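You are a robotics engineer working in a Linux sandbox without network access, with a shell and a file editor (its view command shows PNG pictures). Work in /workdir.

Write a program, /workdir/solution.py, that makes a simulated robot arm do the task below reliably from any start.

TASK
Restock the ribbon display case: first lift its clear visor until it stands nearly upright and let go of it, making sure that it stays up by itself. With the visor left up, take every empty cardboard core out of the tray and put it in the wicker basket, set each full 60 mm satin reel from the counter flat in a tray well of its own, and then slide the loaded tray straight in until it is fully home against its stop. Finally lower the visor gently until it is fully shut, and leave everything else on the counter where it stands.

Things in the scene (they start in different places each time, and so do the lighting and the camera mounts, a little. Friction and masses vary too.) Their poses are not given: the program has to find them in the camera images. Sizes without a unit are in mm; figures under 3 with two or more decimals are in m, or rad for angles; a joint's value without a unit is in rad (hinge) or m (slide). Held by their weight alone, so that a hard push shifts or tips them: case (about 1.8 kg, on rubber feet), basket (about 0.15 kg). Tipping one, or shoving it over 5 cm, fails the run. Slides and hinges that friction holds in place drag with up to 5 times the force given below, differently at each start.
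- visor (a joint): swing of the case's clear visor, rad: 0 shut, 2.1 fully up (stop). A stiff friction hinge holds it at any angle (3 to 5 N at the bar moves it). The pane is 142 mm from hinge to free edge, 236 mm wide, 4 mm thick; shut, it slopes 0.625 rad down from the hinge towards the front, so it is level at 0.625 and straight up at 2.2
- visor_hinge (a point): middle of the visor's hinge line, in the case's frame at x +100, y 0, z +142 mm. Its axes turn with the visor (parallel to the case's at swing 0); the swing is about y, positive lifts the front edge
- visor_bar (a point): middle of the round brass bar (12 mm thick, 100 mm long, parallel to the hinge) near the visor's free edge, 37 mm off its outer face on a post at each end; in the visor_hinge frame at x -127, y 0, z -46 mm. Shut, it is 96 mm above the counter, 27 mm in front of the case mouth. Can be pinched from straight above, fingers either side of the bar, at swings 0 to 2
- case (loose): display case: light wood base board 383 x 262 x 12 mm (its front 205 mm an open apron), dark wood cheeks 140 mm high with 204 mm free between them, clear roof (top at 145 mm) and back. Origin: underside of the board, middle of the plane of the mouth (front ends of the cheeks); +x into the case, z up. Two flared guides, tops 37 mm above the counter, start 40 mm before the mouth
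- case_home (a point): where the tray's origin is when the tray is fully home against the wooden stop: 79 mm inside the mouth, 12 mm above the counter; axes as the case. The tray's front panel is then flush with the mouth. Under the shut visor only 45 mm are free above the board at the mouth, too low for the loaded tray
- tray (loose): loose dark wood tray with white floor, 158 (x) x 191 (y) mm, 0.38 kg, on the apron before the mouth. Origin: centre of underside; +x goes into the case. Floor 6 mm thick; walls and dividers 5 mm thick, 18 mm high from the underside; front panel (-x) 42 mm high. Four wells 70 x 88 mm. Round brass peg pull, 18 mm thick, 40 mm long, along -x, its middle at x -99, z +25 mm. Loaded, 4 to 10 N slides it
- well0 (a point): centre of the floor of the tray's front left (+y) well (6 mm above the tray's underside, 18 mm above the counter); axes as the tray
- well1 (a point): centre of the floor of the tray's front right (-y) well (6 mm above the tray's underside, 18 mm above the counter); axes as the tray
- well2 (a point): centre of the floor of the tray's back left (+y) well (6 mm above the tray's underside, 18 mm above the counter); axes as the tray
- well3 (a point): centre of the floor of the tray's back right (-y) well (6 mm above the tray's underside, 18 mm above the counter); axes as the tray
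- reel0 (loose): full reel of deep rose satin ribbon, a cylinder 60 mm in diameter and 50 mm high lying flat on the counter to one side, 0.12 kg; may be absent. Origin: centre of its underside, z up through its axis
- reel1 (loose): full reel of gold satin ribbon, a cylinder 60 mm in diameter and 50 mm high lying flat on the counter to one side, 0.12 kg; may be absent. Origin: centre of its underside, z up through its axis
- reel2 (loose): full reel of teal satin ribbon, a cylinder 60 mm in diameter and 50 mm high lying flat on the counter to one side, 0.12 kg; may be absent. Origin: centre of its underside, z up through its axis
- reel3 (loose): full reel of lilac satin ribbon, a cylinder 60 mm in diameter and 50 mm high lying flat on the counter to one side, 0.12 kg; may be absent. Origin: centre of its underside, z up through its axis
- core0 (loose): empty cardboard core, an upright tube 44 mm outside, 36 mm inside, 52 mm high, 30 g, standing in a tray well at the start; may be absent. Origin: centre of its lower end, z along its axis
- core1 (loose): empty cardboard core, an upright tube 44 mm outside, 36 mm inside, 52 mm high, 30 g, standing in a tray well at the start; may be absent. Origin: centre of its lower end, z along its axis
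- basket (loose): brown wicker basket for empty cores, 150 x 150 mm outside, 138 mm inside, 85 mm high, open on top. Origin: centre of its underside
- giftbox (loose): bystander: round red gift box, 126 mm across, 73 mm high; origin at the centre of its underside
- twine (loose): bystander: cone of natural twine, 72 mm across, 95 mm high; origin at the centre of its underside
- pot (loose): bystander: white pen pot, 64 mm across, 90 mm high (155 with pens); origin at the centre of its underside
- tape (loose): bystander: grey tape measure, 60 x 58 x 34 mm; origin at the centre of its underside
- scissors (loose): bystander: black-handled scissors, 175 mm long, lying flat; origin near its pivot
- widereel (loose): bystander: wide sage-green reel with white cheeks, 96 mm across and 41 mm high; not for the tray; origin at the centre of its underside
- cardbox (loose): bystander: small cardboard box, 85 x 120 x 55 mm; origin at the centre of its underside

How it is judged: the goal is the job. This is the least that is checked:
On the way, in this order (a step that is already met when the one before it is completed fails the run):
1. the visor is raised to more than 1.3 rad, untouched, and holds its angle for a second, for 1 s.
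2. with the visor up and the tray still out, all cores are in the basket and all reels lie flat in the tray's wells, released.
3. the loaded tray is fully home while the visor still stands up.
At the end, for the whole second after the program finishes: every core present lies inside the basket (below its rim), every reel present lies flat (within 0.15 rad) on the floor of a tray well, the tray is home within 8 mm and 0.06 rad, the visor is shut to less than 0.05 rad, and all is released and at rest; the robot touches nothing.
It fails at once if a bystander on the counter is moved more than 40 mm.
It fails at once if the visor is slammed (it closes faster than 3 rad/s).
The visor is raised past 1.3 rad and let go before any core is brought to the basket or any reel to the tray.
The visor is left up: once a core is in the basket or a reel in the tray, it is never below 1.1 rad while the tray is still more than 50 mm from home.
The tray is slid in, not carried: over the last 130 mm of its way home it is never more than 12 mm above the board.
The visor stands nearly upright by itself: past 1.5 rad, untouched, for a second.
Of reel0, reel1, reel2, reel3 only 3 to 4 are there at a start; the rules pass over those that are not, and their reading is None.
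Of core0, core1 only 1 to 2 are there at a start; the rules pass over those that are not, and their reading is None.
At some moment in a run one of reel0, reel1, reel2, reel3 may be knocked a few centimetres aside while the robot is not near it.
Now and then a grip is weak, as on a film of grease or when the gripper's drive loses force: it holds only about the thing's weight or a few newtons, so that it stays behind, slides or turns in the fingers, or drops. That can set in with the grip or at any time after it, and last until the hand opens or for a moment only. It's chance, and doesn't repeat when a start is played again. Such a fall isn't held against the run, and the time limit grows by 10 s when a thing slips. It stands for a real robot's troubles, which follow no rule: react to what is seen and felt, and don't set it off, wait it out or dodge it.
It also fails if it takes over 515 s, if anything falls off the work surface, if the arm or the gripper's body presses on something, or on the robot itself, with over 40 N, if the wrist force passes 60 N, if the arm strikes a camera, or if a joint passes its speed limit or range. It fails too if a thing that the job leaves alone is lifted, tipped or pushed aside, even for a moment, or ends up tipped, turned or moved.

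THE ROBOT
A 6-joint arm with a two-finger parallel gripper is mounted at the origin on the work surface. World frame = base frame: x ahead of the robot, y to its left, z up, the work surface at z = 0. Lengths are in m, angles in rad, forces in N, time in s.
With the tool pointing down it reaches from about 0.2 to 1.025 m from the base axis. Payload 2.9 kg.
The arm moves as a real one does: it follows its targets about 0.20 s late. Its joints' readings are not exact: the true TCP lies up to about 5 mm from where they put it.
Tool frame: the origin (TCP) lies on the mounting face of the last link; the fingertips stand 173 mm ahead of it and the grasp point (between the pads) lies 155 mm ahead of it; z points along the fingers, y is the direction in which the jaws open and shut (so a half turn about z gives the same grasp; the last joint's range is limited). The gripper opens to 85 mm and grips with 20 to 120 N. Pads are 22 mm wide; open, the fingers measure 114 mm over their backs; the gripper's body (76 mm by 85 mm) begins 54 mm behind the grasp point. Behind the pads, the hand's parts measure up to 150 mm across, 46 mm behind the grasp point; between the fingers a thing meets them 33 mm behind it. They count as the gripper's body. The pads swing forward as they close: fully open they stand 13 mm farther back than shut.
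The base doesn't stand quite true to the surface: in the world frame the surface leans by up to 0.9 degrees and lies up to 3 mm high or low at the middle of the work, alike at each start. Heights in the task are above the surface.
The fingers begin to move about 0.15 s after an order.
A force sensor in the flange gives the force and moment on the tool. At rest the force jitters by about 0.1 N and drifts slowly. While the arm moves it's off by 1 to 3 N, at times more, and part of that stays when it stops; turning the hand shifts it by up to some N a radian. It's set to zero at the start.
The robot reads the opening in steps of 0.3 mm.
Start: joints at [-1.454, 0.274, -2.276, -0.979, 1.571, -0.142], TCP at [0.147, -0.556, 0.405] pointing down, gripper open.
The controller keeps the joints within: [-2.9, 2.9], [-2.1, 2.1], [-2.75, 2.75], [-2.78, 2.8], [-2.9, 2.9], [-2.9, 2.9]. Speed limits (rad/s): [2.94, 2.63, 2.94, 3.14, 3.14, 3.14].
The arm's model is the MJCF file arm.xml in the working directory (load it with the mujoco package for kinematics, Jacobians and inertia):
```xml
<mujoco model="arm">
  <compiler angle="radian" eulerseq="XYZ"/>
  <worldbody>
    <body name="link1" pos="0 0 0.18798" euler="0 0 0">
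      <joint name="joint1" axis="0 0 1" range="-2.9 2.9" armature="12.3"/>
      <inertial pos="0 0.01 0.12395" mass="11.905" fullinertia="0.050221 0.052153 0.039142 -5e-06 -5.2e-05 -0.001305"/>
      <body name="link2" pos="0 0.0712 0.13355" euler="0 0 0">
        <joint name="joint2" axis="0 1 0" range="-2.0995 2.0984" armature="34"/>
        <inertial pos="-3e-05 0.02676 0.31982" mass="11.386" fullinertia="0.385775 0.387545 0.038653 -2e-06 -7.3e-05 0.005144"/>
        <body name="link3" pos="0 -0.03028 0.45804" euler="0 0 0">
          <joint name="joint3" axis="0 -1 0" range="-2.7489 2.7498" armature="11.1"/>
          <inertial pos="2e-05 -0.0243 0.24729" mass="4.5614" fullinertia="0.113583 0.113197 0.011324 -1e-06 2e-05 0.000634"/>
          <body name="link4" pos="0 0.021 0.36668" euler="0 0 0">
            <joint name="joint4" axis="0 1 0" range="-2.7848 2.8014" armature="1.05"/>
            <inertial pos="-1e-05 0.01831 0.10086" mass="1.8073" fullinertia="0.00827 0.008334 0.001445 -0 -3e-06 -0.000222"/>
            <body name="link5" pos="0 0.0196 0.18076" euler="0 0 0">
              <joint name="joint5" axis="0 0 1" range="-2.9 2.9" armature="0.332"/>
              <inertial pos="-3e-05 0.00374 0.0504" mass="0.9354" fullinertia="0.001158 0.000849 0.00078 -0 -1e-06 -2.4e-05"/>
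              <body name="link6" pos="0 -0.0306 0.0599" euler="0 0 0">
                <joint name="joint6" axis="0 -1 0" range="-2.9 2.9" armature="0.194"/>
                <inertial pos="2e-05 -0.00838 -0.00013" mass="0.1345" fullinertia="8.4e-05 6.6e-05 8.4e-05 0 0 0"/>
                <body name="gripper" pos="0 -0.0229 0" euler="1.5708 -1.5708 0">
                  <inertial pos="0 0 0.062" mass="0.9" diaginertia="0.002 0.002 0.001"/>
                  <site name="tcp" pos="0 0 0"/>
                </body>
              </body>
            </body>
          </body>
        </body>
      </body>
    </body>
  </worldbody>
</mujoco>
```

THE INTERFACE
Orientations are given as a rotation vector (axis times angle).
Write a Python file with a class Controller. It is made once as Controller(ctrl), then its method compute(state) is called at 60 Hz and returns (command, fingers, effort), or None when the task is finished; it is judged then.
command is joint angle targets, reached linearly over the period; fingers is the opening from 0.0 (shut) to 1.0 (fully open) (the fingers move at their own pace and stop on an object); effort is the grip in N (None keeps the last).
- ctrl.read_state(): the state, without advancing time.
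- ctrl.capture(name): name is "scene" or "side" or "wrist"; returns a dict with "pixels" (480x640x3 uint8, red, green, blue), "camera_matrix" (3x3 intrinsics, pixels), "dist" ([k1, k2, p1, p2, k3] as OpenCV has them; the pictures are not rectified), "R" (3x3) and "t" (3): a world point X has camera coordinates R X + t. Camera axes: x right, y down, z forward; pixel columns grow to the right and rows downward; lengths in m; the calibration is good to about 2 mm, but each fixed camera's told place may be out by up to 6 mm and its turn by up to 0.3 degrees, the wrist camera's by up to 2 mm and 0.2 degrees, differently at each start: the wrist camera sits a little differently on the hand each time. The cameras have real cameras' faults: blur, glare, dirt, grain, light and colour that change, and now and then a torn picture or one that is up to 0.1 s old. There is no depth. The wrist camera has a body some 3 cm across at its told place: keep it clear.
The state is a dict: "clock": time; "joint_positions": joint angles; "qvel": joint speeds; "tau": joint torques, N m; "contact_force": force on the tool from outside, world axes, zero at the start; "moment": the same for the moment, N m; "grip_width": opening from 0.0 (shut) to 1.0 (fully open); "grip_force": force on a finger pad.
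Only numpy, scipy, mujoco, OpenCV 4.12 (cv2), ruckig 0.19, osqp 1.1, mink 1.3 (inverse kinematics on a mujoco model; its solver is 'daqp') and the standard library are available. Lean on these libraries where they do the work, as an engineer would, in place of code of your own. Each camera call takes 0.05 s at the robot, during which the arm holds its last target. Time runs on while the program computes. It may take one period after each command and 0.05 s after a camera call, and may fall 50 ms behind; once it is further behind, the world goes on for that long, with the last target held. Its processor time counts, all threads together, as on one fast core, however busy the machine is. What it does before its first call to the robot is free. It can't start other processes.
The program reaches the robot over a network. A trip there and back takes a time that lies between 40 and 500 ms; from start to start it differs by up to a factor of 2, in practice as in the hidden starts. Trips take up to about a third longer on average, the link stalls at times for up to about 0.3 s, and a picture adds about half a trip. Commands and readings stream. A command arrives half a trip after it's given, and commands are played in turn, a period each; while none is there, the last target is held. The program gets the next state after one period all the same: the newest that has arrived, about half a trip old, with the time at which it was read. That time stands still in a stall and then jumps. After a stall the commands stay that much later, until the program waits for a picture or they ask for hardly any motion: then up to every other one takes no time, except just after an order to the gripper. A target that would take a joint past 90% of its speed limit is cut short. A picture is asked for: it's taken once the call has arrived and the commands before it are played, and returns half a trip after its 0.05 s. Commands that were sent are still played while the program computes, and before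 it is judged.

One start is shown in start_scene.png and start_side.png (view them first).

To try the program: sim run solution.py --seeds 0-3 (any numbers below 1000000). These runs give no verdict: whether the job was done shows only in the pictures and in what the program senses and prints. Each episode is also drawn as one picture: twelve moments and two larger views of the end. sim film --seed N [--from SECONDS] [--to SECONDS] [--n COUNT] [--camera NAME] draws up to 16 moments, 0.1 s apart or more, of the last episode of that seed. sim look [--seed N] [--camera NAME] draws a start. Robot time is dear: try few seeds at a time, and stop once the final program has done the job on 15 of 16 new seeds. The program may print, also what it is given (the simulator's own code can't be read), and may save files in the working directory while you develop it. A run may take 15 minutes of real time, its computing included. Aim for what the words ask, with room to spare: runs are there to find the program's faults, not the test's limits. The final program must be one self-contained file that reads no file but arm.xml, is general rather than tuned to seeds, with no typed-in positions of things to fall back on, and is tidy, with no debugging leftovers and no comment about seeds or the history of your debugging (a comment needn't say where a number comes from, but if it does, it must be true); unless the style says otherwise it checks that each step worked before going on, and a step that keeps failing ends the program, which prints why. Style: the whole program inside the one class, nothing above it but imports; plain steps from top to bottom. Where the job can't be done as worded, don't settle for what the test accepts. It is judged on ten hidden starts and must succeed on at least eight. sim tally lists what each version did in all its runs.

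```bash
cd /workdir; ls -la; sim --help; nproc; free -g; python -V
```

View /workdir/start_scene.png

View /workdir/start_side.png

```text
total 752
drwxr-xr-x  3 agent agent   4096 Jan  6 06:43 .
drwxr-xr-x 23 root  root    4096 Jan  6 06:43 ..
-rw-r--r--  1 agent agent   2086 Jan  1  1970 arm.xml
drwxr-xr-x  2 agent agent   4096 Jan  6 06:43 pics
-rw-r--r--  1 agent agent 380156 Jan  1  1970 start_scene.png
-rw-r--r--  1 agent agent 371536 Jan  1  1970 start_side.png
usage: sim [-h] {run,look,film,tally} ...

positional arguments:
  {run,look,film,tally}

options:
  -h, --help            show this help message and exit
4
               total        used        free      shared  buff/cache   available
Mem:               7           0           6           0           0           7
Swap:              0           0           0
Python 3.13.15
```

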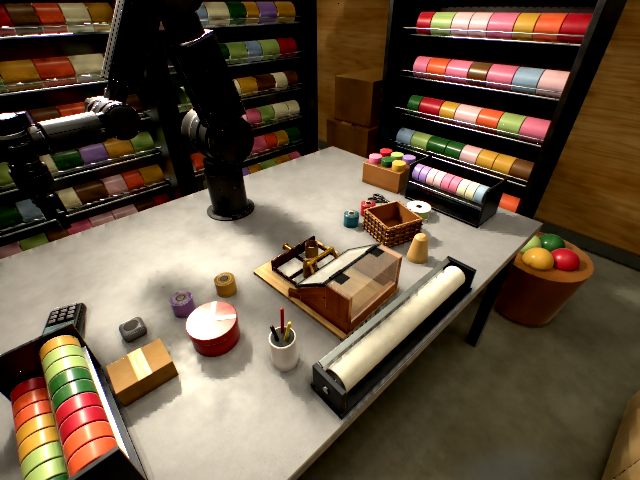

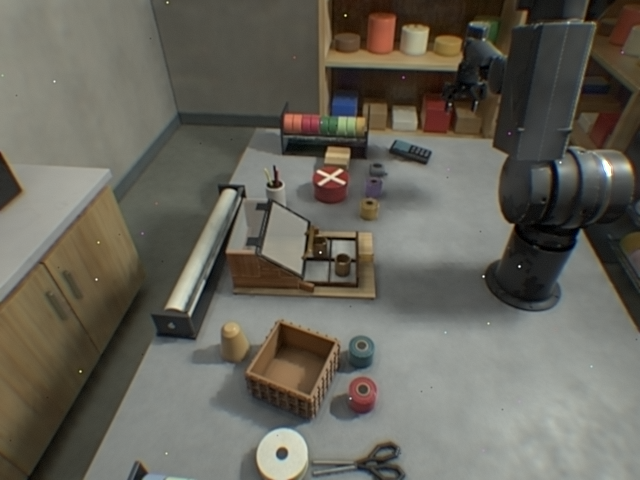

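```bash
cd /workdir; for c in run look film tally; do sim $c --help; done; ls pics; sim tally; for s in 1 2; do sim look --seed $s; done; sim look --seed 1 --camera wrist; python -c "import matplotlib; print('mpl')"; pip list 2>/dev/null
```

```text
usage: sim run [-h] [--seeds SEEDS] [--film] program

positional arguments:
  program

options:
  -h, --help     show this help message and exit
  --seeds SEEDS
  --film
usage: sim look [-h] [--seed SEED] [--camera CAMERA]

options:
  -h, --help       show this help message and exit
  --seed SEED
  --camera CAMERA
usage: sim film [-h] [--seed SEED] [--from START] [--to STOP] [--n N]
                [--camera CAMERA]

options:
  -h, --help       show this help message and exit
  --seed SEED
  --from START
  --to STOP
  --n N
  --camera CAMERA
usage: sim tally [-h] [program]

positional arguments:
  program

options:
  -h, --help  show this help message and exit
no runs yet
picture: /workdir/pics/look_1.png
picture: /workdir/pics/look_2.png
picture: /workdir/pics/look_3.png
Traceback (most recent call last):
  File "<string>", line 1, in <module>
    import matplotlib; print('mpl')
    ^^^^^^^^^^^^^^^^^
ModuleNotFoundError: No module named 'matplotlib'
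```

View /workdir/pics/look_1.png

View /workdir/pics/look_2.png

View /workdir/pics/look_3.png

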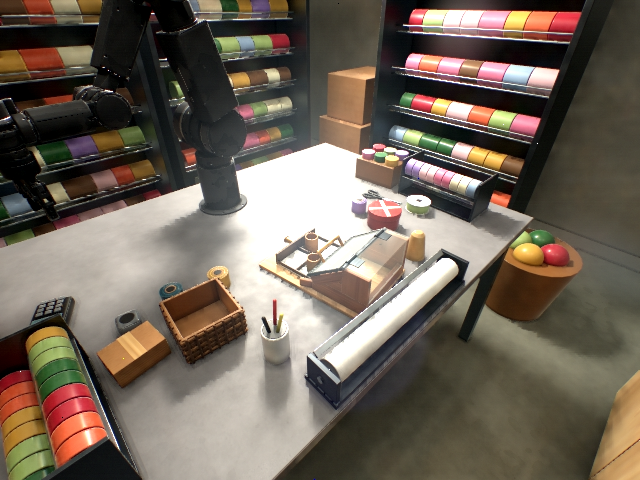

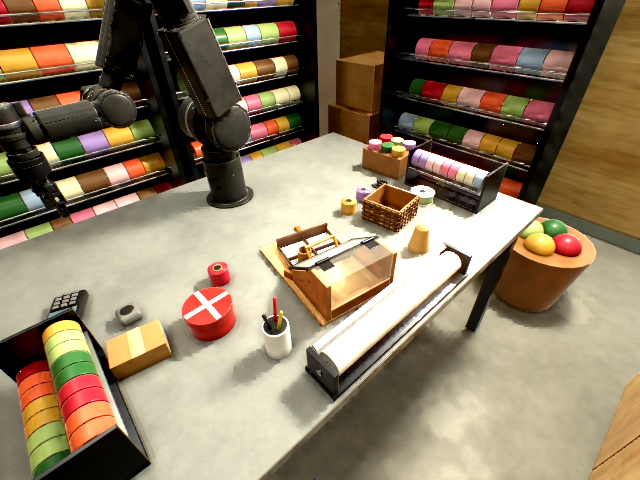

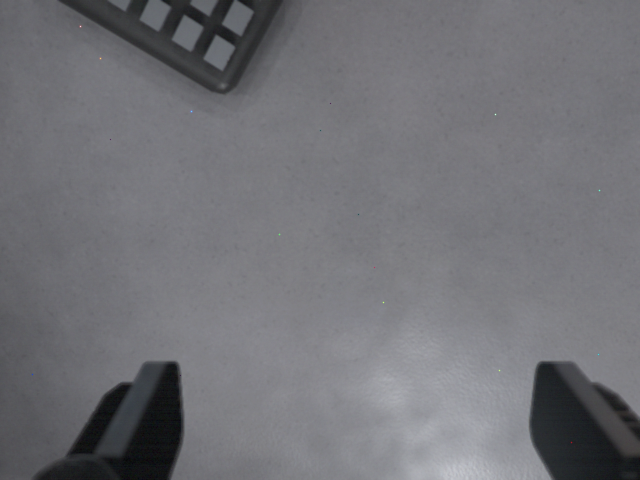

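```bash
cd /workdir; mkdir -p data dev; cat > dev/p0.py <<'E'
import numpy as np, mujoco, pickle
np.set_printoptions(precision=4,suppress=True)
class Controller:
    def __init__(s,ctrl):
        s.c=ctrl; s.n=0
        s.m=mujoco.MjModel.from_xml_path('arm.xml'); s.d=mujoco.MjData(s.m)
    def compute(s,st):
        s.n+=1
        if s.n==1:
            print(st)
            s.q=np.array(st['joint_positions'])
            s.d.qpos[:]=s.q; mujoco.mj_kinematics(s.m,s.d)
            p=s.d.site_xpos[0]; R=s.d.site_xmat[0].reshape(3,3); print(p,R)
            for n in ['scene','side','wrist']:
                c=s.c.capture(n); print(n,c.keys(),c['camera_matrix'],c['dist'],c['R'],-c['R'].T@c['t'],s.c.read_state()['clock'])
            print('cam in tool',R.T@(-c['R'].T@c['t']-p),R.T@c['R'].T)
        print(st['clock'],end=' ')
        if s.n>30: return None
        return s.q,1.0,40
E
time sim run dev/p0.py --seeds 0
```

```text
seed 0: ran (3.51 s)
  peaks (forces smoothed over 0.04 s; joint_speed as a share of its limit): {'wrist_N': 0.03, 'joint_speed': 0.0}
  printed:
    {'clock': 0.0, 'joint_positions': array([-1.4543,  0.2743, -2.2762, -0.9785,  1.5708, -0.1423]), 'qvel': array([ 0.0006, -0.0001, -0.0012, -0.0004, -0.001 , -0.0001]), 'tau': array([  0.5045, -40.2388,  27.6658,  -6.3551,   0.0025,   0.0025]), 'contact_force': array([0., 0., 0.]), 'moment': array([-0.0001, -0.0007,  0.0004]), 'grip_force': 0.0, 'grip_width': 0.9995901639344263}
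    [ 0.1471 -0.5557  0.4042] [[ 0.2559 -0.9667 -0.0001]
     [-0.9667 -0.2559  0.0012]
     [-0.0012 -0.0002 -1.    ]]
    scene dict_keys(['pixels', 'camera_matrix', 'dist', 'R', 't']) [[327.9556   0.     319.5   ]
     [  0.     327.9556 239.5   ]
     [  0.       0.       1.    ]] [-0.0058  0.0002  0.      0.      0.    ] [[ 0.6729  0.7397 -0.0101]
     [ 0.449  -0.4192 -0.7891]
     [-0.5879  0.5264 -0.6142]] [ 1.1702 -0.5198  0.7217] 0.3667
    side dict_keys(['pixels', 'camera_matrix', 'dist', 'R', 't']) [[423.28   0.   319.5 ]
     [  0.   423.28 239.5 ]
     [  0.     0.     1.  ]] [-0.05  0.06  0.    0.    0.  ] [[-0.9865 -0.1617  0.0248]
     [-0.1249  0.6467 -0.7524]
     [ 0.1056 -0.7454 -0.6582]] [0.4674 0.8522 0.8552] 0.8833
    wrist dict_keys(['pixels', 'camera_matrix', 'dist', 'R', 't']) [[605.5   0.  315.6]
     [  0.  605.5 248.2]
     [  0.    0.    1. ]] [0.0188 0.     0.     0.     0.    ] [[-0.9665 -0.2567 -0.0001]
     [-0.2444  0.9202  0.3059]
     [-0.0785  0.2956 -0.9521]] [ 0.1782 -0.6286  0.3737] 1.4
    cam in tool [ 0.0785 -0.0114  0.0304] [[ 0.0008 -0.9524 -0.3047]
     [ 1.      0.0008  0.0004]
     [-0.0001 -0.3047  0.9524]]
    0.0 1.4083 1.4333 1.4417 1.4667 1.4833 1.4917 1.5167 1.5333 1.55 1.5667 1.575 1.5917 1.6167 1.625 1.65 1.6667 1.675 1.7 1.7083 1.7333 1.75 1.7583 1.7833 1.7917 1.8167 1.825 1.85 1.8667 1.875 1.9 
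seed 0 drawn, picture: /workdir/pics/film_1_0.png
1 run

real	0m9.874s
user	0m0.029s
sys	0m0.014s
```

```bash
cd /workdir; cat > dev/bp.py <<'E'
import numpy as np
K=np.array([[423.28,0,319.5],[0,423.28,239.5],[0,0,1]]);R=np.array([[-0.9865,-0.1617,0.0248],[-0.1249,0.6467,-0.7524],[0.1056,-0.7454,-0.6582]]);C=np.array([0.4674,0.8522,0.8552])
for n,(u,v,z) in dict(rose=(362,387,.05),teal=(361,345,.05),gold=(369,203,.05),lil=(374,181,.05),bask=(294,357,.085),b1=(376,294,.012),b2=(372,233,.012),b3=(233,291,.012),wide=(281,452,.04),pot=(275,185,.09),gift=(330,176,.07),rack=(325,120,.12),roll=(205,255,.08),tape=(377,168,.03)).items():
    d=R.T@np.linalg.solve(K,[u,v,1]);print(n,(C+d*(z-C[2])/d[2]).round(3))
E
python dev/bp.py; for s in 3 4 5 6 7 8; do sim look --seed $s --camera side; done; python -c "
import cv2,numpy as np
I=[cv2.imread(f'pics/look_{i}.png') for i in range(4,10)]
cv2.imwrite('data/m.png',np.vstack([np.hstack(I[:3]),np.hstack(I[3:])]))"
```

View /workdir/data/m.png

```text
rose [0.435 0.382 0.05 ]
teal [0.446 0.279 0.05 ]
gold [ 0.469 -0.266  0.05 ]
lil [ 0.461 -0.398  0.05 ]
bask [0.583 0.359 0.085]
b1 [0.42  0.085 0.012]
b2 [ 0.448 -0.164  0.012]
b3 [0.794 0.144 0.012]
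wide [0.572 0.533 0.04 ]
pot [ 0.773 -0.249  0.09 ]
gift [ 0.611 -0.368  0.07 ]
rack [ 0.679 -0.683  0.12 ]
roll [0.879 0.093 0.08 ]
tape [ 0.456 -0.519  0.03 ]
picture: /workdir/pics/look_4.png
picture: /workdir/pics/look_5.png
picture: /workdir/pics/look_6.png
picture: /workdir/pics/look_7.png
picture: /workdir/pics/look_8.png
picture: /workdir/pics/look_9.png
```

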